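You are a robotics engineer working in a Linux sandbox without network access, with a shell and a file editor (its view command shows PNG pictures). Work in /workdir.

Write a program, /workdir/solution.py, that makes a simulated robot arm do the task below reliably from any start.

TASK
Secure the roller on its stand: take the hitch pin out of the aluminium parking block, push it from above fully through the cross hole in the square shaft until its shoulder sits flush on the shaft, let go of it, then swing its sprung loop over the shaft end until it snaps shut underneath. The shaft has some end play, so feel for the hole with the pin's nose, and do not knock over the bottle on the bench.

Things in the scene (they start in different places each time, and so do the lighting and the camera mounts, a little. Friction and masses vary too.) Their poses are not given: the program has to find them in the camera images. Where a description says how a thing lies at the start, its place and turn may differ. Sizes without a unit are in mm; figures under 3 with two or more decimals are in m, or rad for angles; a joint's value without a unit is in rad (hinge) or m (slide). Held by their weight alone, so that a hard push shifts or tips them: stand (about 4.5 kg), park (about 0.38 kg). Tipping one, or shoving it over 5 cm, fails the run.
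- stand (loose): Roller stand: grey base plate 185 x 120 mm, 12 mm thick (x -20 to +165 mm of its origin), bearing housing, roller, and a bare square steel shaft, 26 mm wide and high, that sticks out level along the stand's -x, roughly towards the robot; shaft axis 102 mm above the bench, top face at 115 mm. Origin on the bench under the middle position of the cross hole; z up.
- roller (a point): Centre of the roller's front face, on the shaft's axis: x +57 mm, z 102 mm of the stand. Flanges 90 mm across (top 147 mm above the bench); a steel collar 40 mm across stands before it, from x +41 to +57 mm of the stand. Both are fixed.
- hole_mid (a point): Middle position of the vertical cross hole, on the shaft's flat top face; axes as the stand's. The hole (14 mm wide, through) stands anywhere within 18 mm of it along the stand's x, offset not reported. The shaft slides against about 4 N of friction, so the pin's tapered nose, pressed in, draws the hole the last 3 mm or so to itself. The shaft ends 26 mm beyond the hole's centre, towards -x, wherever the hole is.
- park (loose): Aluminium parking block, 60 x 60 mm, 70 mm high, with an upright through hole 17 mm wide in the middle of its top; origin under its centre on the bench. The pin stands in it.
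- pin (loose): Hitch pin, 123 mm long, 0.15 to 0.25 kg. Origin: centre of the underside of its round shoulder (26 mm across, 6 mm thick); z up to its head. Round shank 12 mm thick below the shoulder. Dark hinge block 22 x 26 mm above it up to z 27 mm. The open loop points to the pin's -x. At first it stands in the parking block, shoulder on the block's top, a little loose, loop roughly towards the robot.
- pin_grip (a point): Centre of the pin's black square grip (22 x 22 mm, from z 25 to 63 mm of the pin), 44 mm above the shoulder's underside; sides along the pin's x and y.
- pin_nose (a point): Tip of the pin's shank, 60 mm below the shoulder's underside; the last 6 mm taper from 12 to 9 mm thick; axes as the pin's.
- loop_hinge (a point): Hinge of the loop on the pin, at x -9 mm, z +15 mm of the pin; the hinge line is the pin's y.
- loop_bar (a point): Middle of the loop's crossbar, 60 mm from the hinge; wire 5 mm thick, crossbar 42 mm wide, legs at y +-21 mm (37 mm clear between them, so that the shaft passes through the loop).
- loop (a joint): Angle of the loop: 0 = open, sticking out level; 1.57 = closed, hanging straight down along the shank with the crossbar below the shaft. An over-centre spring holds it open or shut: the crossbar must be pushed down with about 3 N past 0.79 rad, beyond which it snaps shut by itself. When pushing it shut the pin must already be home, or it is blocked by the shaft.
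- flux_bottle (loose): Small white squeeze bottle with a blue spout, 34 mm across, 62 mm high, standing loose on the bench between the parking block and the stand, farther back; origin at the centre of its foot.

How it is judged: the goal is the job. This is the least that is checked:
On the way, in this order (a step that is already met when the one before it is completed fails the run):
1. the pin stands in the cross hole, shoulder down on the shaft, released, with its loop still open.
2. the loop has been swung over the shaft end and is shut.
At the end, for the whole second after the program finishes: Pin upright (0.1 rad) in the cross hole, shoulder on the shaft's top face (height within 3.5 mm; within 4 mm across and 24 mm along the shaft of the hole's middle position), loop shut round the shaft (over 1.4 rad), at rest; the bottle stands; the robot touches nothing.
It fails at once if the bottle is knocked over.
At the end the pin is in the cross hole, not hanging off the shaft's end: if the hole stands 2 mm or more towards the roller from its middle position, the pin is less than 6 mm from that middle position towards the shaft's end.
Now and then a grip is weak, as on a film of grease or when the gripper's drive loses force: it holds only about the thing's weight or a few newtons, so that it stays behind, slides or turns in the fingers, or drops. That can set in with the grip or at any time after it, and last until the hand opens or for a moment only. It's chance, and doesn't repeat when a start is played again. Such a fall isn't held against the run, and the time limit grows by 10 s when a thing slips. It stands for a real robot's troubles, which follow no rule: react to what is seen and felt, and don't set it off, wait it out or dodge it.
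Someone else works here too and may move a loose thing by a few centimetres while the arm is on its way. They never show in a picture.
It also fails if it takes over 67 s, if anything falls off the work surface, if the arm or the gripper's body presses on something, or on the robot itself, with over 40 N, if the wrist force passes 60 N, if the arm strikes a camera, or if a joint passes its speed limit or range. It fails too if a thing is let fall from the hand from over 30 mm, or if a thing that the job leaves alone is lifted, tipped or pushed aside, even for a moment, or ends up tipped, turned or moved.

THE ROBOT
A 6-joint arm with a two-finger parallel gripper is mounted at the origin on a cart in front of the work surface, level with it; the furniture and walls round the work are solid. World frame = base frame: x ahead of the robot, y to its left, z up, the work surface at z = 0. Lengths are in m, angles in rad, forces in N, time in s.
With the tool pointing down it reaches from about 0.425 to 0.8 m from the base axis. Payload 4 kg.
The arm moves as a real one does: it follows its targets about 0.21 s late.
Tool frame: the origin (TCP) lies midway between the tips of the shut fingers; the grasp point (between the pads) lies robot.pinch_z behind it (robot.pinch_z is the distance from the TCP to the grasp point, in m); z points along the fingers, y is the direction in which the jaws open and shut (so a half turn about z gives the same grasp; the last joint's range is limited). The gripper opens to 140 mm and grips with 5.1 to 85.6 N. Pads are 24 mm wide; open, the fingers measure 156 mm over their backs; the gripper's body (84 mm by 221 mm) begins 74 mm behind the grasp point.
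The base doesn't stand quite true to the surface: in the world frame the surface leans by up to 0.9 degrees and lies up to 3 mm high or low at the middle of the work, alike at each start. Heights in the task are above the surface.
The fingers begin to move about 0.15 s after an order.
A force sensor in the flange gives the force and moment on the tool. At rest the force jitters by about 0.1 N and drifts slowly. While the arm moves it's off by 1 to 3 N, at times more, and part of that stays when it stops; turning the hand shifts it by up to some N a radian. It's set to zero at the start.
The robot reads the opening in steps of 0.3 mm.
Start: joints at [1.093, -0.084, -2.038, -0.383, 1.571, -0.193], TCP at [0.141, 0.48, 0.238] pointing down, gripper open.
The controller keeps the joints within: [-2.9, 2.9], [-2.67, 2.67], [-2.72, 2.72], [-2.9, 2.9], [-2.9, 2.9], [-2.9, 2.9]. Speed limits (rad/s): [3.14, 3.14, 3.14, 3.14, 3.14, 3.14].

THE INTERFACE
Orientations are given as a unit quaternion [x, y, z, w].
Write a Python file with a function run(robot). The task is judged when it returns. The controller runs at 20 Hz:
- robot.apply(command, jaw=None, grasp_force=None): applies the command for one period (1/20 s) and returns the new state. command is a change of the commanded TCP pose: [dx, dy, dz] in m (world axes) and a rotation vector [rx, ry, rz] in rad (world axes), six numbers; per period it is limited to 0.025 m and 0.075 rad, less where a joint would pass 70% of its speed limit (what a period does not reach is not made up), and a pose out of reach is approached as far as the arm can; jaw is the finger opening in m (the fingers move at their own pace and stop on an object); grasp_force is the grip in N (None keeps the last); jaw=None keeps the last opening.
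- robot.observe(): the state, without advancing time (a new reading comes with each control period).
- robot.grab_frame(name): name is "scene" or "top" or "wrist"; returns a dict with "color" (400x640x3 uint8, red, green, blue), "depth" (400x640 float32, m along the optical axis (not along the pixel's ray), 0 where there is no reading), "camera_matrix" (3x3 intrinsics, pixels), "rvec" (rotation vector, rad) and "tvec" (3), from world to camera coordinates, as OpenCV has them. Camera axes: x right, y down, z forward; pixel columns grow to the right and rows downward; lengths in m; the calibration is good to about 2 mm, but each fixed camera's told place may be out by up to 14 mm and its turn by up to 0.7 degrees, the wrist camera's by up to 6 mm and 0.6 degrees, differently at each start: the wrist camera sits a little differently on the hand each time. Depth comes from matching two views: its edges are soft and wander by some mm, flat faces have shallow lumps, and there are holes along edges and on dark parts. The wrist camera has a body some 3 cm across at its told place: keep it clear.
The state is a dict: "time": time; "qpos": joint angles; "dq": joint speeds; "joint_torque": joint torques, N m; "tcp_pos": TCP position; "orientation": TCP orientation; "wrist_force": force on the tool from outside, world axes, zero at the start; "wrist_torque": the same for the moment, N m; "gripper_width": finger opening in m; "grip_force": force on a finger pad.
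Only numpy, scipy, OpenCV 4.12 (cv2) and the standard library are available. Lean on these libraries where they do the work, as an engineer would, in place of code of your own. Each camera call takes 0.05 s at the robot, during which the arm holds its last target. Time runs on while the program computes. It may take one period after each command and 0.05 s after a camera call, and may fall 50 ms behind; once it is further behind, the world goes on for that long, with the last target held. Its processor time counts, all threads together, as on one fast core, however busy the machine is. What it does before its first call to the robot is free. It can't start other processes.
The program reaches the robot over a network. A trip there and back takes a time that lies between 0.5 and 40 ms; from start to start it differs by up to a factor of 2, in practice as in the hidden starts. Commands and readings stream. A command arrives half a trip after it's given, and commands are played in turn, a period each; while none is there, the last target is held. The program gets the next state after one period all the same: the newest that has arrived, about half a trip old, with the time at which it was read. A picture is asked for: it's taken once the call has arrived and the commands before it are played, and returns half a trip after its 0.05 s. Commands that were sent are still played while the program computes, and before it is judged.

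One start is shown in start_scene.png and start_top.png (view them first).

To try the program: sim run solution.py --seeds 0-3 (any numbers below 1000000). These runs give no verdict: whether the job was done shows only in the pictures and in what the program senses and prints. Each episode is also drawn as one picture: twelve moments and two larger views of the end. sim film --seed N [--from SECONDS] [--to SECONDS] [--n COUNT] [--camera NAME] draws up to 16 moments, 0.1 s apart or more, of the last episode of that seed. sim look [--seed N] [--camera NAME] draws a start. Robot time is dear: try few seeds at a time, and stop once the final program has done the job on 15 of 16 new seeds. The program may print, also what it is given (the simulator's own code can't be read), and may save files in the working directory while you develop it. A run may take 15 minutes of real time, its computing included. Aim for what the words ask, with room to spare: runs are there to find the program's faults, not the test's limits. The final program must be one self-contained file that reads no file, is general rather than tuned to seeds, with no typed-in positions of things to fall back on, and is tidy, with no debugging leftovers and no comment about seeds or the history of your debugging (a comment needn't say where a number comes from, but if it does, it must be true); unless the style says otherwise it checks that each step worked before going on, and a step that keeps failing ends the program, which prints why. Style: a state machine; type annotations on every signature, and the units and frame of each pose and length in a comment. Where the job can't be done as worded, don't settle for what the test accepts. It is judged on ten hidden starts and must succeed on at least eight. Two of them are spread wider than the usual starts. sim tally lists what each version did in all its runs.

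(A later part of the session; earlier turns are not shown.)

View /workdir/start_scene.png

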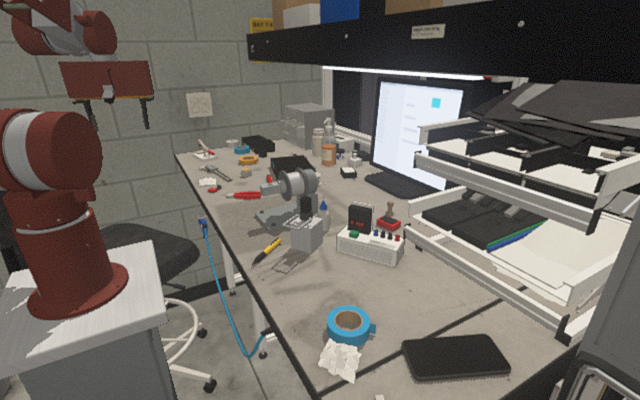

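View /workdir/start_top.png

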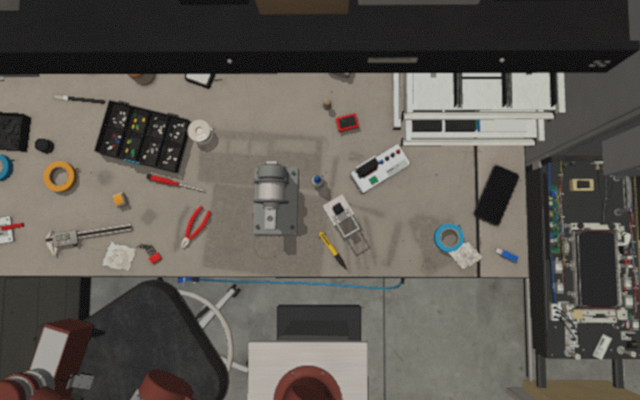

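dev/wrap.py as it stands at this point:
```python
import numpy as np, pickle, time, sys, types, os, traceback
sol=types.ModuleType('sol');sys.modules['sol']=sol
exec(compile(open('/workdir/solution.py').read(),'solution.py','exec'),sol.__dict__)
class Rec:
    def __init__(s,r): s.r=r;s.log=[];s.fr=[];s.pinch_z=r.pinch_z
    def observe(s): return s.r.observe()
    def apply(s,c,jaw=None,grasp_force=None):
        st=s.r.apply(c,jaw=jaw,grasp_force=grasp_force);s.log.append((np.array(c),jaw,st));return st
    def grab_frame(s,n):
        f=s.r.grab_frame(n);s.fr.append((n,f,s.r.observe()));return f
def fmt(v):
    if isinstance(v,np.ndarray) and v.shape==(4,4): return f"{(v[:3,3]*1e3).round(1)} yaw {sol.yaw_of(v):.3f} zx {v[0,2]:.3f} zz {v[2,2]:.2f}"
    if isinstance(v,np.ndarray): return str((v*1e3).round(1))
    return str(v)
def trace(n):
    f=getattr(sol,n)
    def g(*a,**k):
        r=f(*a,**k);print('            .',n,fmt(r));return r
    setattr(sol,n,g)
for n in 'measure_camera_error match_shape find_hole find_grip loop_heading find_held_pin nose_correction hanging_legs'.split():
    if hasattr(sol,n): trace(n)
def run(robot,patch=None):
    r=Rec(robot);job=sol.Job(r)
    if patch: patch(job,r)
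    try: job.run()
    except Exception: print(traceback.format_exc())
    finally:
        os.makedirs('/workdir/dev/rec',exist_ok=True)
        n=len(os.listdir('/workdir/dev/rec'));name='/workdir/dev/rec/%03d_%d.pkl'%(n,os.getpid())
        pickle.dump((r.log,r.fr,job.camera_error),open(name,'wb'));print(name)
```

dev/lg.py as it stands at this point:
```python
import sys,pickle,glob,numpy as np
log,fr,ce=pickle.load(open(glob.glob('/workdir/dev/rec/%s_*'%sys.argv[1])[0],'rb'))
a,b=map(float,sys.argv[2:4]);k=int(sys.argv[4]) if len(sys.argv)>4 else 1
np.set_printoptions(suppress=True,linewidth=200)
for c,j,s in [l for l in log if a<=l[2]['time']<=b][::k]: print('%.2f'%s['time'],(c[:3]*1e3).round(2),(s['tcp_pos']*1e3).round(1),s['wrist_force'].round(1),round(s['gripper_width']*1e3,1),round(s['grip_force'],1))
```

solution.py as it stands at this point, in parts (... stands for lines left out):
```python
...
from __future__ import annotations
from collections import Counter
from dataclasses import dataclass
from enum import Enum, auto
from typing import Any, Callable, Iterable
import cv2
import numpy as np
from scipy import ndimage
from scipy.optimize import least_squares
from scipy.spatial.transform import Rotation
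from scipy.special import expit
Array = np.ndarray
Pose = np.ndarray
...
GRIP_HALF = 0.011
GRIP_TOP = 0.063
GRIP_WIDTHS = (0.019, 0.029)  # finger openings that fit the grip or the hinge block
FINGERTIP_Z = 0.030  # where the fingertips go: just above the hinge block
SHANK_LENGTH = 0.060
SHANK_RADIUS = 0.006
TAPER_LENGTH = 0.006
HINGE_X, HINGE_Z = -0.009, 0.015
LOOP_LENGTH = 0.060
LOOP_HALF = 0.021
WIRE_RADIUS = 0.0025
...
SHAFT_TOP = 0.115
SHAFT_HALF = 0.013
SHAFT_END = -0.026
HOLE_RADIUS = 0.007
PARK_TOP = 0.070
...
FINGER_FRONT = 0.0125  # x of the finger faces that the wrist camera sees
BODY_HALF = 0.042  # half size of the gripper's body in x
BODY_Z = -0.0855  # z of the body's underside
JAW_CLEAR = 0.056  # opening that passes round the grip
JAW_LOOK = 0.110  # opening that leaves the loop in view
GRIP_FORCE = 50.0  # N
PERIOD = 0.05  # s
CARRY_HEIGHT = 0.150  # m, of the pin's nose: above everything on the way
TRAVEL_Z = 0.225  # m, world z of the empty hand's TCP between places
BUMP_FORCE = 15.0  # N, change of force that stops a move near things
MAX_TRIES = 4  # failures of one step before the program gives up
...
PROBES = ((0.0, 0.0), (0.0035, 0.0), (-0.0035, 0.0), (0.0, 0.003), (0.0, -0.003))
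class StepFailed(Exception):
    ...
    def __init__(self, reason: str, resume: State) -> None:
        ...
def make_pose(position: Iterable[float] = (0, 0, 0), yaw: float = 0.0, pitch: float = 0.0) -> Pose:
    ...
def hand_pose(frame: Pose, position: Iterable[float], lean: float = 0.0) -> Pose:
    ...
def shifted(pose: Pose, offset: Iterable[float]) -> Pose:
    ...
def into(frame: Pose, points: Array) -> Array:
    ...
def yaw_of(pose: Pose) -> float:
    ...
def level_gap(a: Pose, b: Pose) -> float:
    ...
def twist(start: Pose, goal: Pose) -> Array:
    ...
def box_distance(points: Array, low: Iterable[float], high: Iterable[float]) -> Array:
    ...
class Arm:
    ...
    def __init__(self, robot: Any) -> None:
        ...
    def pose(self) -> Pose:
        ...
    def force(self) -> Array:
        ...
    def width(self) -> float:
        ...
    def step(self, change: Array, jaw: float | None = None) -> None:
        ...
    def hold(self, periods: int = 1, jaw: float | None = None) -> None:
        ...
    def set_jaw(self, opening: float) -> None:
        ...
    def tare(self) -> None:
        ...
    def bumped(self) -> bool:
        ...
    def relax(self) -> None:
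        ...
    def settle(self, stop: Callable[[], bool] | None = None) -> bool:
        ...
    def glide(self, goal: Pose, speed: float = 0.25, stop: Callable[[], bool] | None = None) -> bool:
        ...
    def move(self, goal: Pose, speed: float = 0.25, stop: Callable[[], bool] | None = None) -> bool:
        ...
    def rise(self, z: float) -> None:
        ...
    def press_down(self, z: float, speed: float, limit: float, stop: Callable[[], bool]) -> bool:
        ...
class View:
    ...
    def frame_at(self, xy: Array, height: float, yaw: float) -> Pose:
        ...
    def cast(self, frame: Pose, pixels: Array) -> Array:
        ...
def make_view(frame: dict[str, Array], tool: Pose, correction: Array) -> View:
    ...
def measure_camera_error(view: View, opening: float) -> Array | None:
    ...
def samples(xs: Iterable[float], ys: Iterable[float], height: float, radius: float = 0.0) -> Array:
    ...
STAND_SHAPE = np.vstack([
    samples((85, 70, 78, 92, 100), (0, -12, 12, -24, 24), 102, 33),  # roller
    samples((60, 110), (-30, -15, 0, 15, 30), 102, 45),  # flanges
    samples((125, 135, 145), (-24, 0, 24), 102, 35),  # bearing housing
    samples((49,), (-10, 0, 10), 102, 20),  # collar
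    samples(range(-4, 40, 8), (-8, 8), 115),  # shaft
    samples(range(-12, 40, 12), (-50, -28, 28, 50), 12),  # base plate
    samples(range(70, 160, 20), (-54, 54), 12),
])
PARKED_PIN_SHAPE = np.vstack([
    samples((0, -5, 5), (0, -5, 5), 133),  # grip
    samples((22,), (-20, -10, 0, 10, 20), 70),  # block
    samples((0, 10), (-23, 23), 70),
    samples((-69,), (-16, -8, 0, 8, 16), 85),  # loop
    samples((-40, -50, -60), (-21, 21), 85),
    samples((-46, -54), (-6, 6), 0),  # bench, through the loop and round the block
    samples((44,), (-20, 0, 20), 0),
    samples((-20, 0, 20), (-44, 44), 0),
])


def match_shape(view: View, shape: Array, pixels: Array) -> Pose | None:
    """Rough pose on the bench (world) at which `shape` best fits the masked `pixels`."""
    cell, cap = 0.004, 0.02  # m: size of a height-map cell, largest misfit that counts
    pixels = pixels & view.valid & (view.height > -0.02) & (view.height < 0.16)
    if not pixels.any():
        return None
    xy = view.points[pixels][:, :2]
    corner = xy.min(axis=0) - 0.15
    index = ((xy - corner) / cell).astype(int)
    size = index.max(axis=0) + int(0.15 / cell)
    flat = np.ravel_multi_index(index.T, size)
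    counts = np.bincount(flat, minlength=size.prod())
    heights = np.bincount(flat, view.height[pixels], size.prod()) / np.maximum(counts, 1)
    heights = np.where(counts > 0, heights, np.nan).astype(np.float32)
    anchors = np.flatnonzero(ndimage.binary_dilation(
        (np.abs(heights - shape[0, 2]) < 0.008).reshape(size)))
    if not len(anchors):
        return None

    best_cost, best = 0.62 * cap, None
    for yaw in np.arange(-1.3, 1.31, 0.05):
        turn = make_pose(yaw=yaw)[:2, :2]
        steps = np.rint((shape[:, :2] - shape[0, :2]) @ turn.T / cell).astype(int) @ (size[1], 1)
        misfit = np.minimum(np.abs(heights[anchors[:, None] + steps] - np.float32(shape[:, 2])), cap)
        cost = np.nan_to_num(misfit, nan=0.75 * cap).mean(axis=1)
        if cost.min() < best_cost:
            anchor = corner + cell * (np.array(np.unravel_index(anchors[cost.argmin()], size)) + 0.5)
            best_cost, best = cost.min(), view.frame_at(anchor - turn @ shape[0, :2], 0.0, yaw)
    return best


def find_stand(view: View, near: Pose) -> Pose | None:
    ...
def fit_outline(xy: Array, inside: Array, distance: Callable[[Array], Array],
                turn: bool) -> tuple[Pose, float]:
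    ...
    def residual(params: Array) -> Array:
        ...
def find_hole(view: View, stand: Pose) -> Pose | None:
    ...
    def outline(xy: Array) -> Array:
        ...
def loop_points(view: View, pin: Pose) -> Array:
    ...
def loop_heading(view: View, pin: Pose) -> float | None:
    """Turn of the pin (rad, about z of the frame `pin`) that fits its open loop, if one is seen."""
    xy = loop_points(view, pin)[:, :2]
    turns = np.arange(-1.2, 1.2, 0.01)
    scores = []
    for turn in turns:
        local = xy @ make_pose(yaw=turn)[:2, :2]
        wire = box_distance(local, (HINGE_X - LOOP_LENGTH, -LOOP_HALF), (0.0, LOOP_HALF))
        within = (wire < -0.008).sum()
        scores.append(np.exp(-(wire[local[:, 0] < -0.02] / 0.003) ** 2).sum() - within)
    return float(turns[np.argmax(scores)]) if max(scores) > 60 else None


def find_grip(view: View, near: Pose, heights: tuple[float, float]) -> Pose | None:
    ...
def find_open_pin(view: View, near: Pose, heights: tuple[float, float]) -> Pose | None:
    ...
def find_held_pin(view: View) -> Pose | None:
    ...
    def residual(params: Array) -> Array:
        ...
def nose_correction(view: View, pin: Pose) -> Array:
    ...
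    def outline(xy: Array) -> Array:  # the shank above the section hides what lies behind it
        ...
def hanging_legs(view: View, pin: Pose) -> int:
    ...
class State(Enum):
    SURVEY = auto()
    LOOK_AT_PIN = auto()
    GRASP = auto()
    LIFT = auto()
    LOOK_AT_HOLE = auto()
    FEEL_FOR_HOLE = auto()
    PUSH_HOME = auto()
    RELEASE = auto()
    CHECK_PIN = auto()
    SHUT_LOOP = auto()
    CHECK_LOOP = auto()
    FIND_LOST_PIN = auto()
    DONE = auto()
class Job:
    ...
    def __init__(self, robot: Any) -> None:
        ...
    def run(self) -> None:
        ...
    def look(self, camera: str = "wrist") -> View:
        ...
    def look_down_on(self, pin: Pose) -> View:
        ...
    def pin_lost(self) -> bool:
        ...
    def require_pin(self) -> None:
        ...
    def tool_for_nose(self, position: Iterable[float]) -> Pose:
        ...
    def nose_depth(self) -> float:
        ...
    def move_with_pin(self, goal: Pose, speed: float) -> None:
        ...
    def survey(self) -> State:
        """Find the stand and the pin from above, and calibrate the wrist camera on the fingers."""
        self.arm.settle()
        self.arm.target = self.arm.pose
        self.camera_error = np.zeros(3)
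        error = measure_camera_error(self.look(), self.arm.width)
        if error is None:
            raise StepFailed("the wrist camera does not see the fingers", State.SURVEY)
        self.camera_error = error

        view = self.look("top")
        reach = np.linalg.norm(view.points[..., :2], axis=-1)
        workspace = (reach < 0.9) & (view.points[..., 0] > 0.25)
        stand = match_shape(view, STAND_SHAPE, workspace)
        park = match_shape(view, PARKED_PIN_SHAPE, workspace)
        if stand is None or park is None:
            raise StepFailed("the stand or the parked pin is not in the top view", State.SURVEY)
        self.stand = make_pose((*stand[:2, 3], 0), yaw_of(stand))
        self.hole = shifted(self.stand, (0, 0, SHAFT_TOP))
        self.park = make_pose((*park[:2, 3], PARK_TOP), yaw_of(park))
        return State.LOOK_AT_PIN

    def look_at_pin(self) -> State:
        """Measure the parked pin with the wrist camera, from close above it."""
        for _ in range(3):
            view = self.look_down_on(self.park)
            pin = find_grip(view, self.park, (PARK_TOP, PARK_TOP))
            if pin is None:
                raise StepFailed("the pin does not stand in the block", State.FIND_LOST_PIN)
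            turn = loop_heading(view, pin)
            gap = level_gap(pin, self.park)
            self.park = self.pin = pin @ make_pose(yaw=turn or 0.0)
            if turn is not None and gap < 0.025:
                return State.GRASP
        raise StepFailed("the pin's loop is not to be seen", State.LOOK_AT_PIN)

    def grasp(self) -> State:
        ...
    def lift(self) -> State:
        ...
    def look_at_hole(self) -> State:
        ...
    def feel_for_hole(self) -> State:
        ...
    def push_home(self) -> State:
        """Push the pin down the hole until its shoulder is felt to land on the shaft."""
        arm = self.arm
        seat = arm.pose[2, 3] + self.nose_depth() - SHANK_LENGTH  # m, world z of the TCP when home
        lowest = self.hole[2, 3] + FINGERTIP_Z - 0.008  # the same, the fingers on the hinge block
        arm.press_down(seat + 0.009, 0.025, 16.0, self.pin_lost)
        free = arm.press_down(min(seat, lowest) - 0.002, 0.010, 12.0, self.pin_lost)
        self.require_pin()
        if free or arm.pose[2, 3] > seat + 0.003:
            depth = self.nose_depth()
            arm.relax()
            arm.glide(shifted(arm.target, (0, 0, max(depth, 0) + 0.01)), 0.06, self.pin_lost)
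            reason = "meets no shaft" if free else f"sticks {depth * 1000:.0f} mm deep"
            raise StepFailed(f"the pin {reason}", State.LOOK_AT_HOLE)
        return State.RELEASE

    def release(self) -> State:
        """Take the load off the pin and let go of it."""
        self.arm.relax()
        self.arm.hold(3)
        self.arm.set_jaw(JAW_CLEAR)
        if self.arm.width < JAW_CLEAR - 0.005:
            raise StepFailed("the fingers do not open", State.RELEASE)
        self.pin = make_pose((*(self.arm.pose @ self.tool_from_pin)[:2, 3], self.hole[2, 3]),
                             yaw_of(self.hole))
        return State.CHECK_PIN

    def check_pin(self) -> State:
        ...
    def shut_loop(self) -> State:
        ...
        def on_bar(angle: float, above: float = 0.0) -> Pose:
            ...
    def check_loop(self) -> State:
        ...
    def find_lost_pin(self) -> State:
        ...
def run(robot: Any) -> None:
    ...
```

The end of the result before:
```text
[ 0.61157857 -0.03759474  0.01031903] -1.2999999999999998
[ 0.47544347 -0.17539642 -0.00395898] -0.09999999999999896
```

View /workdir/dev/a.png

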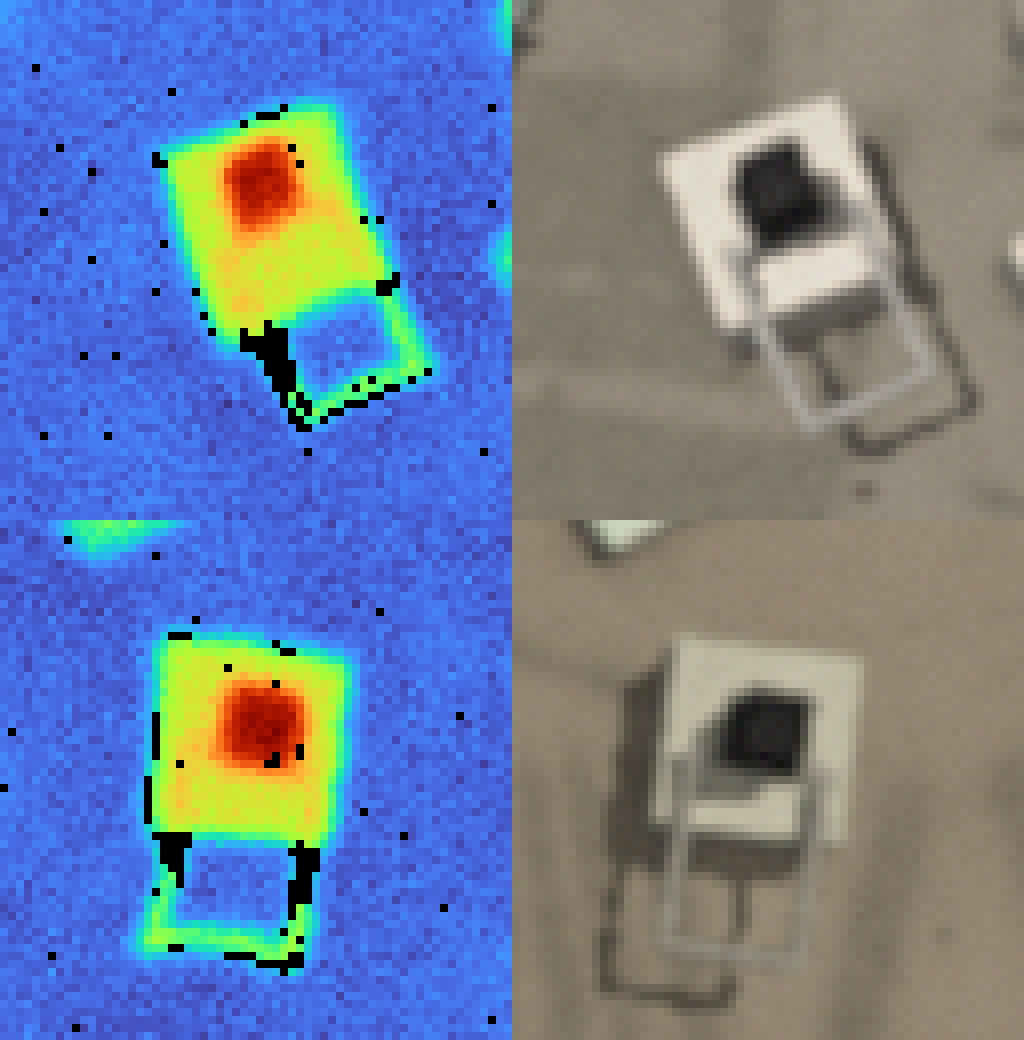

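```bash
cd /workdir; python3 - <<'E'
s=open('solution.py').read()
a=s.index('PARKED_PIN_SHAPE = ');b=s.index('def match_shape')
s=s[:a]+'''PARKED_PIN_SHAPE = np.vstack([  # without the loop, which is too thin for the top camera
    samples((0, -4, 4), (0, -4, 4), 133),  # grip
    samples((-23, 23), (-22, -11, 0, 11, 22), 70),  # block
    samples((-11, 0, 11), (-23, 23), 70),
    samples((-44, 44), (-24, -8, 8, 24), 0),  # bench round the block
    samples((-24, -8, 8, 24), (-44, 44), 0),
])


'''+s[b:]
s=s.replace("self.park = make_pose((*park[:2, 3], PARK_TOP), yaw_of(park))","self.park = make_pose((*park[:2, 3], PARK_TOP))")
s=s.replace("turns = np.arange(-1.2, 1.2, 0.01)","turns = np.arange(-1.8, 1.8, 0.01)")
s=s.replace("if turn is not None and gap < 0.025:","if turn is not None and abs(turn) < 0.5 and gap < 0.035:")
s=s.replace("- 0.002, 0.010, 12.0, self.pin_lost)","- 0.002, 0.008, 7.0, self.pin_lost)")
s=s.replace("""        self.arm.relax()
        self.arm.hold(3)
""","""        self.arm.relax()
        self.arm.settle()
""")
open('solution.py','w').write(s)
E
sim run dev/wrap.py --seeds 2-7 | cut -c1-120
```

```text
seed 2: ran (35.95 s, 0.91 s of it while the program computed)
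  peaks (forces smoothed over 0.04 s; joint_speed as a share of its limit): {'wrist_N': 11.43, 'joint_speed': 0.45}; ups
  printed:
      0.0 s  SURVEY
                . measure_camera_error [ 6.9 -1.2  4.1]
                . match_shape [561.7 184.2  15.6] yaw -0.250 zx 0.000 zz 1.00
                . match_shape [ 488.1 -164.8   16.7] yaw -0.400 zx 0.000 zz 1.00
      0.4 s  LOOK_AT_PIN
                . find_grip [ 474.3 -168.5   69. ] yaw 0.000 zx 0.000 zz 1.00
                . loop_heading -0.3099999999999987
      4.5 s  GRASP
                . find_grip [ 474.6 -168.7   68.8] yaw -0.310 zx 0.000 zz 1.00
      7.5 s  LIFT
                . find_held_pin [-0.2 -0.  30.4] yaw -0.000 zx -0.000 zz -1.00
      9.6 s  LOOK_AT_HOLE
                . find_held_pin [-0.1 -0.  30.3] yaw -0.000 zx -0.002 zz -1.00
                . nose_correction [-0.  -1.2  0. ]
                . match_shape [548.7 176.6  -3.5] yaw -0.250 zx 0.000 zz 1.00
                . find_hole [555.4 183.5 111.4] yaw -0.315 zx 0.000 zz 1.00
     12.1 s  FEEL_FOR_HOLE
                . match_shape [550.7 184.9  -3.7] yaw -0.300 zx 0.000 zz 1.00
                . find_held_pin [-0.2  0.  30.3] yaw -0.000 zx -0.003 zz -1.00
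             the nose stops 1.0 mm deep
                . match_shape [569.3 172.9  -3.4] yaw -0.300 zx 0.000 zz 1.00
                . find_held_pin [-0.2  0.  30.3] yaw 0.000 zx -0.003 zz -1.00
             FEEL_FOR_HOLE failed: the stand has been moved
     15.9 s  LOOK_AT_HOLE
                . find_held_pin [-0.1  0.  30.3] yaw 0.000 zx -0.001 zz -1.00
                . nose_correction [ 0.2 -0.3  0. ]
                . match_shape [567.  168.8  -3.3] yaw -0.250 zx 0.000 zz 1.00
                . find_hole [571.6 174.4 111.7] yaw -0.285 zx 0.000 zz 1.00
     17.7 s  FEEL_FOR_HOLE
                . match_shape [566.7 173.2  -3.5] yaw -0.300 zx 0.000 zz 1.00
                . find_held_pin [-0.3  0.  30.2] yaw -0.000 zx 0.002 zz -1.00
     21.6 s  PUSH_HOME
     24.4 s  RELEASE
     25.3 s  CHECK_PIN
                . find_grip [572.7 174.8 111.3] yaw -0.285 zx 0.000 zz 1.00
                . loop_heading 0.09000000000000163
                . match_shape [570.1 173.1  -3.4] yaw -0.300 zx 0.000 zz 1.00
     27.1 s  SHUT_LOOP
     32.7 s  CHECK_LOOP
                . find_grip [572.5 174.7 111.3] yaw -0.195 zx 0.000 zz 1.00
                . loop_heading None
                . hanging_legs 89
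    Done: the pin is home and its loop is shut.
    /workdir/dev/rec/003_1289.pkl
seed 3: ran (35.54 s, 0.69 s of it while the program computed)
  peaks (forces smoothed over 0.04 s; joint_speed as a share of its limit): {'wrist_N': 10.72, 'joint_speed': 0.48}; ups
  printed:
      0.0 s  SURVEY
                . measure_camera_error [ 2.4 -0.5  6. ]
                . match_shape [554.6 134.9   2.4] yaw 0.000 zx 0.000 zz 1.00
                . match_shape [511.6 -81.1   6.2] yaw -1.200 zx 0.000 zz 1.00
      0.4 s  LOOK_AT_PIN
                . find_grip [510.4 -70.   69.2] yaw 0.000 zx 0.000 zz 1.00
                . loop_heading 0.4000000000000019
      4.2 s  GRASP
                . find_grip [510.9 -69.4  69.1] yaw 0.400 zx 0.000 zz 1.00
      7.3 s  LIFT
                . find_held_pin [ 0.2  0.  34.3] yaw 0.000 zx -0.024 zz -1.00
             LIFT failed: the pin slid in the fingers
     10.1 s  LOOK_AT_PIN
                . find_grip [511.9 -68.   69.1] yaw 0.400 zx 0.000 zz 1.00
                . loop_heading 1.5543122344752192e-15
     11.5 s  GRASP
                . find_grip [512.2 -67.9  69.2] yaw 0.400 zx 0.000 zz 1.00
     14.4 s  LIFT
                . find_held_pin [-1.   0.  31.4] yaw 0.000 zx -0.002 zz -1.00
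     16.1 s  LOOK_AT_HOLE
                . find_held_pin [-0.8 -0.  31.1] yaw -0.000 zx -0.007 zz -1.00
                . nose_correction [-0.5 -1.   0. ]
                . match_shape [539.1 164.9  -3.2] yaw 0.050 zx 0.000 zz 1.00
                . find_hole [525.2 161.9 111.8] yaw 0.063 zx 0.000 zz 1.00
                . find_held_pin [-1.   0.  31.3] yaw -0.000 zx -0.001 zz -1.00
                . nose_correction [-0.5 -0.3  0. ]
                . match_shape [537.3 157.5  -3.5] yaw 0.100 zx 0.000 zz 1.00
                . find_hole [524.6 162.3 111.4] yaw 0.063 zx 0.000 zz 1.00
     19.0 s  FEEL_FOR_HOLE
                . match_shape [539.5 161.3  -3.2] yaw 0.050 zx 0.000 zz 1.00
                . find_held_pin [-0.8 -0.  30.9] yaw 0.000 zx -0.003 zz -1.00
     22.4 s  PUSH_HOME
     25.1 s  RELEASE
     26.0 s  CHECK_PIN
                . find_grip [525.5 162.9 111.8] yaw 0.063 zx 0.000 zz 1.00
                . loop_heading -0.009999999999998455
                . match_shape [539.4 157.2  -3.3] yaw 0.100 zx 0.000 zz 1.00
     27.5 s  SHUT_LOOP
     32.7 s  CHECK_LOOP
                . find_grip [525.5 162.6 111.7] yaw 0.053 zx 0.000 zz 1.00
                . loop_heading None
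                . hanging_legs 89
    Done: the pin is home and its loop is shut.
    /workdir/dev/rec/002_1291.pkl
seed 4: ran (34.14 s, 0.6 s of it while the program computed)
  peaks (forces smoothed over 0.04 s; joint_speed as a share of its limit): {'wrist_N': 10.22, 'joint_speed': 0.47}
  printed:
      0.0 s  SURVEY
                . measure_camera_error [ 1.1 -0.5 -1.8]
                . match_shape [459.3 198.8 -15.9] yaw -0.350 zx 0.000 zz 1.00
                . match_shape [ 423.2 -202.3  -12.3] yaw 0.350 zx 0.000 zz 1.00
      0.4 s  LOOK_AT_PIN
                . find_grip [ 435.  -202.6   69.9] yaw 0.000 zx 0.000 zz 1.00
                . loop_heading 0.3000000000000018
      4.5 s  GRASP
                . find_grip [ 435.4 -202.7   70.1] yaw 0.300 zx 0.000 zz 1.00
      7.5 s  LIFT
                . find_held_pin [-0.4  0.  54.1] yaw -0.000 zx -0.020 zz -1.00
             LIFT failed: the pin slid in the fingers
      9.5 s  LOOK_AT_PIN
                . find_grip [ 434.1 -201.6   69.9] yaw 0.300 zx 0.000 zz 1.00
                . loop_heading 0.020000000000001572
     10.8 s  GRASP
                . find_grip [ 433.9 -201.7   70. ] yaw 0.320 zx 0.000 zz 1.00
     13.7 s  LIFT
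                . find_held_pin [ 0.1  0.  29.8] yaw -0.000 zx -0.008 zz -1.00
     15.4 s  LOOK_AT_HOLE
                . find_held_pin [ 0.1  0.  29.8] yaw -0.000 zx -0.006 zz -1.00
                . nose_correction [-0.3 -1.   0. ]
                . match_shape [459.6 177.4  -4.9] yaw -0.250 zx 0.000 zz 1.00
                . find_hole [466.8 185.6 110.1] yaw -0.272 zx 0.000 zz 1.00
     17.7 s  FEEL_FOR_HOLE
                . match_shape [461.5 181.9  -4.6] yaw -0.250 zx 0.000 zz 1.00
                . find_held_pin [ 0.2 -0.  29.6] yaw 0.000 zx -0.007 zz -1.00
     21.1 s  PUSH_HOME
     23.7 s  RELEASE
     24.7 s  CHECK_PIN
                . find_grip [468.4 186.4 111. ] yaw -0.272 zx 0.000 zz 1.00
                . loop_heading 0.020000000000001572
                . match_shape [461.5 181.7  -4.7] yaw -0.250 zx 0.000 zz 1.00
     26.1 s  SHUT_LOOP
     31.3 s  CHECK_LOOP
                . find_grip [467.8 185.7 111. ] yaw -0.252 zx 0.000 zz 1.00
                . loop_heading None
                . hanging_legs 76
    Done: the pin is home and its loop is shut.
    /workdir/dev/rec/004_1294.pkl
seed 5: ran (37.63 s, 0.54 s of it while the program computed)
  peaks (forces smoothed over 0.04 s; joint_speed as a share of its limit): {'wrist_N': 9.46, 'joint_speed': 0.43}
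  printed:
      0.0 s  SURVEY
                . measure_camera_error [-1.8 -1.9  1.6]
                . match_shape [486.6 158.4  -6.5] yaw -0.150 zx 0.000 zz 1.00
                . match_shape [ 518.6 -310.3   -1.6] yaw 0.750 zx 0.000 zz 1.00
      0.4 s  LOOK_AT_PIN
                . find_grip [ 519.6 -308.1   71.4] yaw 0.000 zx 0.000 zz 1.00
                . loop_heading -0.6999999999999991
                . find_grip [ 519.  -308.3   71.4] yaw -0.700 zx 0.000 zz 1.00
                . loop_heading -0.019999999999998463
      6.5 s  GRASP
                . find_grip [ 519.3 -308.1   71.4] yaw -0.720 zx 0.000 zz 1.00
      9.4 s  LIFT
                . find_held_pin [-1.2 -0.  56.1] yaw -0.000 zx 0.008 zz -1.00
             LIFT failed: the pin slid in the fingers
     11.7 s  LOOK_AT_PIN
                . find_grip [ 519.4 -308.2   71.4] yaw -0.720 zx 0.000 zz 1.00
                . loop_heading 1.5543122344752192e-15
     13.0 s  GRASP
                . find_grip [ 519.4 -308.    71.4] yaw -0.720 zx 0.000 zz 1.00
     16.3 s  LIFT
                . find_held_pin [ 0.5  0.  30.6] yaw 0.000 zx -0.025 zz -1.00
     18.2 s  LOOK_AT_HOLE
                . find_held_pin [ 0.8  0.  30.5] yaw 0.000 zx -0.029 zz -1.00
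                . nose_correction [ 0.1 -0.2  0. ]
                . match_shape [481.6 148.1  -4. ] yaw -0.100 zx 0.000 zz 1.00
                . find_hole [468.6 158.4 110.8] yaw -0.148 zx 0.000 zz 1.00
     21.1 s  FEEL_FOR_HOLE
                . match_shape [485.4 152.9  -4. ] yaw -0.150 zx 0.000 zz 1.00
                . find_held_pin [ 0.7  0.  30.4] yaw 0.000 zx -0.029 zz -1.00
     24.4 s  PUSH_HOME
     27.3 s  RELEASE
     28.2 s  CHECK_PIN
                . find_grip [468.4 159.4 110.9] yaw -0.148 zx 0.000 zz 1.00
                . loop_heading -0.019999999999998463
                . match_shape [483.5 153.   -4.1] yaw -0.150 zx 0.000 zz 1.00
     29.7 s  SHUT_LOOP
     34.9 s  CHECK_LOOP
                . find_grip [468.6 158.7 110.9] yaw -0.168 zx 0.000 zz 1.00
                . loop_heading None
                . hanging_legs 76
    Done: the pin is home and its loop is shut.
    /workdir/dev/rec/005_1290.pkl
seed 6: ran (34.14 s, 0.57 s of it while the program computed)
  peaks (forces smoothed over 0.04 s; joint_speed as a share of its limit): {'wrist_N': 16.84, 'joint_speed': 0.47}
  printed:
      0.0 s  SURVEY
                . measure_camera_error [ 3.  -2.2  8.2]
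                . match_shape [4.808e+02 1.902e+02 3.000e-01] yaw -0.250 zx 0.000 zz 1.00
                . match_shape [487.1 -38.9   4.3] yaw -1.050 zx 0.000 zz 1.00
      0.4 s  LOOK_AT_PIN
                . find_grip [487.6 -34.7  68.3] yaw 0.000 zx 0.000 zz 1.00
                . loop_heading 0.2900000000000016
      4.0 s  GRASP
                . find_grip [487.9 -34.3  68.3] yaw 0.290 zx 0.000 zz 1.00
      7.1 s  LIFT
                . find_held_pin [-1.  -0.  55.7] yaw -0.000 zx -0.030 zz -1.00
             LIFT failed: the pin slid in the fingers
      9.4 s  LOOK_AT_PIN
                . find_grip [487.6 -33.5  68.2] yaw 0.290 zx 0.000 zz 1.00
                . loop_heading 0.010000000000001563
     10.8 s  GRASP
                . find_grip [487.7 -33.5  68.3] yaw 0.300 zx 0.000 zz 1.00
     13.7 s  LIFT
                . find_held_pin [-0.9  0.  31.5] yaw -0.000 zx -0.002 zz -1.00
     15.4 s  LOOK_AT_HOLE
                . find_held_pin [-0.6  0.  31.3] yaw -0.000 zx -0.006 zz -1.00
                . nose_correction [-1.1 -0.8  0. ]
                . match_shape [477.9 173.7  -4.3] yaw -0.050 zx 0.000 zz 1.00
                . find_hole [495.7 178.3 110.8] yaw -0.091 zx 0.000 zz 1.00
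     17.1 s  FEEL_FOR_HOLE
                . match_shape [479.7 177.2  -4. ] yaw -0.100 zx 0.000 zz 1.00
                . find_held_pin [-0.7 -0.  31.3] yaw 0.000 zx -0.005 zz -1.00
     20.9 s  PUSH_HOME
     23.6 s  RELEASE
     24.6 s  CHECK_PIN
                . find_grip [497.2 178.8 111. ] yaw -0.091 zx 0.000 zz 1.00
                . loop_heading 0.010000000000001563
                . match_shape [479.6 177.3  -4.1] yaw -0.100 zx 0.000 zz 1.00
     26.0 s  SHUT_LOOP
     31.3 s  CHECK_LOOP
                . find_grip [497.  177.8 111.1] yaw -0.081 zx 0.000 zz 1.00
                . loop_heading None
                . hanging_legs 79
    Done: the pin is home and its loop is shut.
    /workdir/dev/rec/007_1345.pkl
seed 7: ran (29.01 s, 0.44 s of it while the program computed)
  peaks (forces smoothed over 0.04 s; joint_speed as a share of its limit): {'wrist_N': 9.83, 'joint_speed': 0.43}
  printed:
      0.0 s  SURVEY
                . measure_camera_error [2.7 1.3 5.7]
                . match_shape [432.8 124.5   2.4] yaw -0.250 zx 0.000 zz 1.00
                . match_shape [ 495.1 -240.5    6.9] yaw -1.300 zx 0.000 zz 1.00
      0.4 s  LOOK_AT_PIN
                . find_grip [ 488.6 -240.1   70.8] yaw 0.000 zx 0.000 zz 1.00
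                . loop_heading 0.25000000000000155
      4.6 s  GRASP
                . find_grip [ 489.5 -240.1   70.7] yaw 0.250 zx 0.000 zz 1.00
      7.6 s  LIFT
                . find_held_pin [-0.2  0.  30. ] yaw -0.000 zx -0.003 zz -1.00
      9.6 s  LOOK_AT_HOLE
                . find_held_pin [ 0.1  0.  29.8] yaw -0.000 zx -0.008 zz -1.00
                . nose_correction [-2.  -1.2  0. ]
                . match_shape [426.5 116.4  -3.4] yaw -0.150 zx 0.000 zz 1.00
                . find_hole [421.7 123.8 111.5] yaw -0.192 zx 0.000 zz 1.00
     11.8 s  FEEL_FOR_HOLE
                . match_shape [430.1 118.2  -3.3] yaw -0.150 zx 0.000 zz 1.00
                . find_held_pin [ 0.2  0.  29.7] yaw -0.000 zx -0.012 zz -1.00
     15.3 s  PUSH_HOME
     18.1 s  RELEASE
     19.1 s  CHECK_PIN
                . find_grip [423.7 124.2 111.2] yaw -0.192 zx 0.000 zz 1.00
                . loop_heading 0.020000000000001572
                . match_shape [428.4 118.4  -3.4] yaw -0.150 zx 0.000 zz 1.00
     20.6 s  SHUT_LOOP
     26.4 s  CHECK_LOOP
                . find_grip [412.4 125.5 111.1] yaw -0.172 zx 0.000 zz 1.00
                . loop_heading None
                . hanging_legs 107
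    Done: the pin is home and its loop is shut.
    /workdir/dev/rec/006_1348.pkl
seed 2 drawn, picture: /workdir/pics/film_11_2.png
seed 3 drawn, picture: /workdir/pics/film_11_3.png
seed 4 drawn, picture: /workdir/pics/film_11_4.png
seed 5 drawn, picture: /workdir/pics/film_11_5.png
seed 6 drawn, picture: /workdir/pics/film_11_6.png
seed 7 drawn, picture: /workdir/pics/film_11_7.png
6 run
```

```bash
cd /workdir; sim tally; for n in 002 004 005; do echo == $n; python3 dev/lg.py $n 6.6 10.6 2 | head -24; done; echo; python3 dev/lg.py 006 20.6 27 2
```

View /workdir/pics/film_11_7.png

```text
version 1, dev/cap0.py: 1 runs, on seeds 0; peak wrist force 0 N, highest fall 0 mm, largest shift of a thing to be left alone 0 mm
version 2, dev/cap1.py: 1 runs, on seeds 0; peak wrist force 1 N, highest fall 0 mm, largest shift of a thing to be left alone 0 mm
version 3, dev/cap2.py: 1 runs, on seeds 0; peak wrist force 7 N, highest fall 0 mm, largest shift of a thing to be left alone 0 mm
version 4, dev/wrap.py: 8 runs, on seeds 0-7; peak wrist force 17 N, highest fall 0 mm, largest shift of a thing to be left alone 3 mm
The program as it stands hasn't run.
== 002
6.62 [0. 0. 0.] [510.7 -69.5  99.4] [ 0.2 -0.5 -0.1] 55.9 0.0
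6.72 [0. 0. 0.] [510.9 -69.5  99.1] [ 0.4 -0.6  0. ] 55.9 0.0
6.83 [0. 0. 0.] [510.9 -69.5  98.8] [ 0.  -0.8 -0.1] 55.9 0.0
6.92 [0. 0. 0.] [510.8 -69.5  98.6] [ 0.2 -0.7 -0. ] 55.9 0.0
7.03 [0. 0. 0.] [510.8 -69.5  98.5] [-0.2 -0.8 -0.2] 45.5 0.0
7.12 [0. 0. 0.] [510.7 -69.6  98.4] [ 1.8 -0.8 -0.9] 24.6 1.3
7.22 [0. 0. 0.] [510.8 -69.6  98.6] [ 0.4 -0.7  0.1] 21.9 52.9
7.33 [0. 0. 0.] [510.8 -69.6  98.6] [ 0.4 -1.   0.3] 21.9 53.0
7.42 [0.   0.   3.57] [510.8 -69.6  98.6] [-0.1 -0.9  1. ] 21.9 53.0
7.53 [0.   0.   5.32] [509.8 -69.4  98.6] [ 1.1 -1.4 -1.9] 21.9 52.9
7.62 [0.   0.   3.57] [508.1 -68.7 102.2] [ 0.  -0.5 -4.8] 21.9 34.1
7.72 [0. 0. 0.] [510.1 -69.4 112.3] [-0.4 -1.6 -2.5] 21.9 50.0
7.83 [0. 0. 0.] [510.9 -69.7 119.3] [-0.5 -1.4 -2. ] 21.9 50.0
7.92 [0. 0. 0.] [510.7 -69.5 121.7] [ 0.1 -1.3 -2.7] 21.9 50.0
8.03 [0. 0. 0.] [510.5 -69.3 122.3] [ 0.2 -0.9 -2.6] 21.9 50.0
8.12 [0. 0. 0.] [510.4 -69.3 122.6] [ 0.4 -1.1 -3. ] 21.9 50.0
8.22 [ 0.25 -0.08  0.72] [510.5 -69.3 122.8] [ 0.2 -1.  -3.2] 21.9 50.0
8.32 [0. 0. 0.] [510.5 -69.4 123.3] [ 0.1 -1.1 -3.4] 21.9 50.0
8.43 [0. 0. 0.] [510.9 -69.5 124.1] [-0.  -1.4 -2.8] 21.9 50.0
8.53 [0. 0. 0.] [510.9 -69.6 124.4] [-0.2 -1.2 -3.3] 21.9 50.0
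8.75 [ 0.   -0.   -2.88] [511.  -69.6 124.6] [-0.4 -1.1 -3.3] 21.9 50.0
8.85 [ 0.   -0.   -4.29] [511.7 -69.7 124.5] [-0.8 -0.8 -2.5] 21.9 50.0
8.95 [ 0.   -0.   -2.88] [512.7 -70.  121.1] [ 0.4 -1.1 -1.7] 21.9 50.0
9.05 [0. 0. 0.] [511.5 -69.6 113.2] [ 0.3 -0.3 -3.5] 21.9 50.0
== 004
6.61 [0. 0. 0.] [ 434.9 -202.5  103.1] [-0.1  2.2 -0.2] 55.9 0.0
6.71 [0. 0. 0.] [ 435.1 -202.6  100.9] [-0.  2. -0.] 55.9 0.0
6.81 [0. 0. 0.] [ 435.4 -202.8  100.4] [-0.1  2.3  0.1] 55.9 0.0
6.91 [0. 0. 0.] [ 435.5 -202.8  100.1] [0.1 2.4 0.1] 55.9 0.0
7.01 [0. 0. 0.] [ 435.4 -202.7   99.9] [0.3 2.2 0.1] 55.9 0.0
7.11 [0. 0. 0.] [ 435.4 -202.7   99.7] [-0.   2.   0.2] 53.6 0.0
7.21 [0. 0. 0.] [ 435.3 -202.7   99.6] [0.2 2.  0.2] 35.4 0.0
7.31 [0. 0. 0.] [ 435.3 -202.7   99.6] [0.7 2.1 1.1] 21.9 49.8
7.41 [0. 0. 0.] [ 435.3 -202.7   99.6] [0.2 2.3 0.8] 21.9 49.8
7.51 [0.   0.   1.38] [ 435.3 -202.8   99.6] [0.3 2.4 0.4] 21.9 14.0
7.61 [0.   0.   4.88] [ 435.2 -202.7   99.6] [0.9 1.8 0.2] 21.9 11.3
7.71 [0.   0.   4.88] [ 433.6 -201.9  101.2] [ 0.6  1.3 -1.9] 21.9 11.2
7.81 [0.   0.   1.38] [ 434.5 -202.   109.1] [ 0.4  2.4 -1.6] 21.9 11.2
7.91 [0. 0. 0.] [ 435.2 -202.5  117.4] [-0.2  3.2 -0.7] 21.9 11.2
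8.01 [0. 0. 0.] [ 435.4 -202.7  121.9] [-0.   2.7 -0.8] 21.9 11.2
8.11 [0. 0. 0.] [ 435.1 -202.6  123.2] [-0.   2.  -1.3] 21.9 11.2
8.21 [0. 0. 0.] [ 435.  -202.4  123.6] [ 0.3  2.2 -1.6] 21.9 11.2
8.31 [0. 0. 0.] [ 435.  -202.4  123.9] [ 0.3  2.2 -1.4] 21.9 11.2
8.53 [ 0.    0.   -0.22] [ 435.1 -202.4  124.2] [ 0.1  2.4 -1.6] 21.9 11.2
8.62 [0. 0. 0.] [ 435.2 -202.5  124.2] [ 0.2  2.5 -1.4] 21.9 11.2
8.72 [0. 0. 0.] [ 435.1 -202.5  124.2] [ 0.   2.4 -1.3] 21.9 11.2
8.82 [0. 0. 0.] [ 435.3 -202.5  124.3] [ 0.   2.3 -1.5] 21.9 11.2
8.93 [0. 0. 0.] [ 435.4 -202.6  124.4] [-0.2  2.5 -1.3] 21.9 11.2
9.03 [0. 0. 0.] [ 435.5 -202.6  124.5] [-0.1  2.7 -0.6] 24.6 0.0
== 005
6.62 [ 0.63 -0.56 -1.13] [ 500.3 -292.   178.7] [ 2.7 -2.1 -0.1] 109.9 0.0
6.72 [ 2.46 -2.17 -4.4 ] [ 500.3 -292.   178.6] [ 2.  -2.2  0.2] 107.5 0.0
6.83 [ 3.07 -2.7  -5.48] [ 502.3 -293.3  176.2] [ 2.  -1.7  0.3] 89.3 0.0
6.92 [ 2.46 -2.17 -4.4 ] [ 506.2 -296.7  169.2] [ 2.2 -1.8  0.1] 67.7 0.0
7.03 [ 0.63 -0.56 -1.13] [ 510.6 -300.6  159.2] [ 3.2 -2.2 -0.4] 57.3 0.0
7.12 [0. 0. 0.] [ 514.4 -303.8  150.7] [ 2.5 -2.5 -0.4] 56.3 0.0
7.22 [0. 0. 0.] [ 516.7 -306.   146.9] [ 2.6 -2.3 -0.4] 55.9 0.0
7.33 [0. 0. 0.] [ 518.2 -307.3  146.6] [ 2.5 -2.   0.3] 55.9 0.0
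7.42 [0. 0. 0.] [ 518.7 -307.8  146.4] [ 2.3 -2.1 -0.1] 55.9 0.0
7.59 [0. 0. 0.] [ 518.8 -308.1  146. ] [ 2.4 -2.  -0.1] 55.9 0.0
7.69 [0. 0. 0.] [ 518.8 -308.1  145.9] [ 2.2 -1.9 -0.2] 55.9 0.0
7.79 [ 0.01  0.   -1.61] [ 518.8 -308.2  145.7] [ 2.2 -2.   0.2] 55.9 0.0
7.89 [ 0.03  0.01 -3.21] [ 519.2 -308.5  145.5] [ 2.2 -1.8  0.2] 55.9 0.0
7.99 [ 0.03  0.01 -4.17] [ 519.7 -308.9  143.5] [ 2.9 -2.   0.7] 55.9 0.0
8.09 [ 0.04  0.01 -4.49] [ 519.3 -308.6  137.4] [ 3.  -2.1  0.7] 55.9 0.0
8.19 [ 0.03  0.01 -4.17] [ 519.  -308.4  129.6] [ 2.9 -2.1  0.1] 55.9 0.0
8.29 [ 0.03  0.01 -3.21] [ 518.9 -308.3  121.1] [ 2.9 -1.8  0.1] 55.9 0.0
8.39 [ 0.01  0.   -1.61] [ 518.8 -308.2  113. ] [ 2.9 -2.1 -0.5] 55.9 0.0
8.49 [0. 0. 0.] [ 518.7 -308.1  106.6] [ 2.8 -1.9 -0.5] 55.9 0.0
8.59 [0. 0. 0.] [ 518.8 -308.1  102.9] [ 2.6 -1.6 -0.1] 55.9 0.0
8.69 [0. 0. 0.] [ 519.1 -308.4  101.8] [ 2.8 -2.3 -0.1] 55.9 0.0
8.79 [0. 0. 0.] [ 519.2 -308.5  101.5] [ 2.6 -2.2  0.3] 55.9 0.0
8.89 [0. 0. 0.] [ 519.2 -308.4  101.2] [ 2.6 -2.2  0.4] 55.9 0.0
8.99 [0. 0. 0.] [ 519.2 -308.3  100.9] [ 2.4 -2.3  0.4] 55.9 0.0

20.80 [0. 0. 0.] [398.6 127.4 220.1] [-0.2 -2.1  0.1] 109.9 0.0
20.90 [-3.47  0.68 -1.58] [398.6 127.4 220.1] [-0.3 -2.   0.1] 109.9 0.0
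21.00 [-6.2   1.21 -2.82] [396.9 127.5 219.2] [ 0.4 -1.9  0.2] 99.4 0.0
21.10 [-6.75  1.32 -3.07] [391.3 128.7 216.8] [ 0.3 -2.4  0.5] 78.5 0.0
21.20 [-5.11  1.   -2.32] [381.3 130.8 212.4] [ 0.4 -2.8  0. ] 56.6 0.0
21.30 [-1.28  0.25 -0.58] [369.8 133.2 207.4] [-0.4 -1.8 -0.5] 34.4 0.0
21.40 [ 0.    0.   -3.83] [360.4 135.1 203.1] [-1.2 -1.9 -0.2] 11.8 0.0
21.50 [ 0.    0.   -7.08] [356.4 136.1 200.1] [-1.3 -2.   1. ] 1.3 0.0
21.60 [ 0.    0.   -8.16] [355.4 136.5 193.7] [-1.1 -2.1  0.9] 0.3 0.0
21.70 [ 0.    0.   -7.08] [354.9 136.6 181.9] [-0.7 -3.1  1.2] 0.3 0.0
21.80 [ 0.    0.   -3.83] [354.5 136.5 167.4] [-0.6 -2.7  0. ] 0.3 0.0
21.90 [0. 0. 0.] [353.8 136.4 153.9] [-0.4 -2.5 -0. ] 0.3 0.0
22.00 [0. 0. 0.] [353.  136.3 145.2] [-0.8 -1.9 -0.3] 0.3 0.0
22.10 [0. 0. 0.] [353.2 136.3 142. ] [-0.4 -2.1 -0.1] 0.3 0.0
22.20 [0. 0. 0.] [353.5 136.4 141.1] [-0.7 -2.   0.3] 0.3 0.0
22.30 [0. 0. 0.] [353.5 136.4 140.5] [-0.9 -2.2  0.2] 0.3 0.0
22.40 [0. 0. 0.] [353.3 136.4 140.1] [-0.5 -2.3  0.2] 0.3 0.0
22.50 [-0.28  0.06 -0.69] [353.2 136.4 139.9] [-0.7 -2.4  0.3] 0.3 0.0
22.60 [0. 0. 0.] [353.1 136.4 139.5] [-0.8 -2.3  0.5] 0.3 0.0
22.70 [0. 0. 0.] [352.7 136.3 138.6] [-0.2 -2.  -0.1] 0.3 0.0
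22.80 [0. 0. 0.] [352.5 136.3 138.2] [-0.2 -2.3  0.4] 0.3 0.0
22.90 [0. 0. 0.] [352.5 136.4 138.1] [-0.4 -2.   0.3] 0.3 0.0
23.00 [ 0.66 -0.12 -1.03] [352.5 136.4 138.1] [-0.8 -2.4  0.2] 0.3 0.0
23.10 [-0.19  0.03 -1.79] [352.7 136.5 138. ] [-0.5 -2.1  0.4] 0.3 0.0
23.20 [-0.08  0.01 -1.8 ] [353.  136.6 136.4] [-0.3 -1.8  0.5] 0.3 0.0
23.30 [ 0.03 -0.   -1.8 ] [352.7 136.5 133.2] [-0.8 -2.3 -0.1] 0.3 0.0
23.40 [ 0.13 -0.02 -1.79] [352.5 136.5 129.8] [-1.6 -2.2  0.5] 0.3 0.4
23.50 [ 0.24 -0.04 -1.78] [352.4 136.8 126.3] [-3.5 -2.1  2. ] 0.3 1.3
23.60 [ 0.34 -0.06 -1.77] [352.7 136.8 122.8] [-3.3 -1.8  2.6] 0.3 1.2
23.70 [ 0.45 -0.08 -1.74] [353.1 136.9 119.4] [-3.1 -1.8  2.4] 0.3 1.1
23.80 [ 0.55 -0.1  -1.71] [353.8 136.7 115.9] [-3.1 -1.7  2. ] 0.3 1.1
23.90 [ 0.65 -0.11 -1.67] [354.7 136.3 112.4] [-2.9 -1.6  1.5] 0.3 1.0
24.00 [ 0.75 -0.13 -1.63] [355.8 136.1 109.1] [-2.9 -1.5  2. ] 0.3 1.0
24.10 [ 0.84 -0.15 -1.58] [357.1 135.8 105.7] [-2.6 -2.1  1.9] 0.3 1.0
24.20 [ 0.93 -0.16 -1.53] [358.6 135.5 102.4] [-1.9 -2.   2.3] 0.3 0.9
24.30 [ 1.02 -0.18 -1.47] [360.1 135.   99.2] [-1.  -2.2  3.1] 0.3 1.1
24.40 [ 0.59 -0.1  -1.41] [361.9 134.7  96.1] [-0.8 -2.2  2.1] 0.3 1.1
24.50 [ 0.    0.   -1.34] [363.9 134.3  93.3] [-0.2 -2.3  2.5] 0.3 1.1
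24.60 [ 0.    0.   -1.26] [365.6 134.   90.9] [ 1.2 -2.6  3.4] 0.3 1.6
24.70 [ 0.    0.   -1.18] [367.  133.9  88.9] [ 2.4 -3.2  4.9] 0.3 2.1
24.80 [ 0.   0.  -1.1] [367.9 133.8  87. ] [ 3.9 -3.4  6.3] 0.3 2.7
24.90 [ 0.    0.   -1.01] [367.7 133.8  84.3] [ 3.7 -3.5  5.5] 0.3 2.6
25.00 [0. 0. 0.] [367.7 133.8  82. ] [ 3.8 -3.2  5.7] 0.3 2.6
25.10 [0. 0. 0.] [367.5 133.8  80.3] [ 3.4 -3.2  5.4] 0.3 2.4
25.20 [0. 0. 0.] [367.2 133.9  79.5] [ 3.8 -3.1  5.5] 0.3 2.4
25.30 [0. 0. 0.] [366.8 133.9  79. ] [ 3.8 -3.4  6. ] 0.3 2.6
25.40 [-0.45  0.08  1.39] [366.9 133.9  79. ] [ 4.2 -3.2  6.1] 0.3 2.7
25.50 [-1.66  0.29  5.19] [366.7 133.9  79.1] [ 4.6 -3.1  5.7] 0.3 2.7
25.60 [-1.9   0.33  5.95] [364. 134.  81.] [ 1.6 -3.2  1.6] 0.3 0.0
25.70 [-1.17  0.2   3.67] [358.6 134.5  86. ] [-0.5 -2.4 -0.7] 0.3 0.0
25.80 [-0.05  0.01  1.73] [356.5 135.3  96. ] [-0.7 -1.6  0.6] 0.3 0.0
25.90 [-0.22  0.04  7.21] [354.3 135.7 103.3] [-0.6 -1.8 -0.2] 0.3 0.0
26.00 [-0.31  0.05 10.26] [352.1 135.6 109.6] [-0.5 -2.3 -1.6] 0.3 0.0
26.10 [-0.33  0.06 10.86] [351.2 135.7 121.3] [-0.3 -3.1 -0.8] 0.3 0.0
26.20 [-0.27  0.05  9.04] [351.5 136.1 138.7] [-0.6 -2.3 -0.7] 0.3 0.0
26.30 [-0.14  0.02  4.77] [352.  136.4 158.3] [-1.2 -2.3 -0.2] 0.3 0.0
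26.40 [0.   0.   1.43] [352.  136.6 176. ] [-0.9 -1.9  1. ] 0.3 0.0
26.50 [0.   0.   1.43] [351.4 136.6 187.3] [-0.2 -2.6  0.6] 0.3 0.0
26.60 [ 1.59 -0.28  0.51] [350.3 136.5 193.4] [-0.6 -2.3  0.6] 0.3 0.0
26.70 [ 6.16 -1.07  2.  ] [350.9 136.6 197.9] [-1.3 -2.3  0. ] 3.0 0.0
26.80 [ 7.69 -1.34  2.49] [355.6 136.  202.3] [-2.3 -1.6 -0.4] 21.2 0.0
26.90 [ 6.16 -1.07  2.  ] [365.2 134.5 206.6] [-1.1 -2.3  0.5] 42.8 0.0
27.00 [ 1.59 -0.28  0.51] [377.3 132.2 210.7] [-0.5 -2.5 -0.5] 65.0 0.0
```

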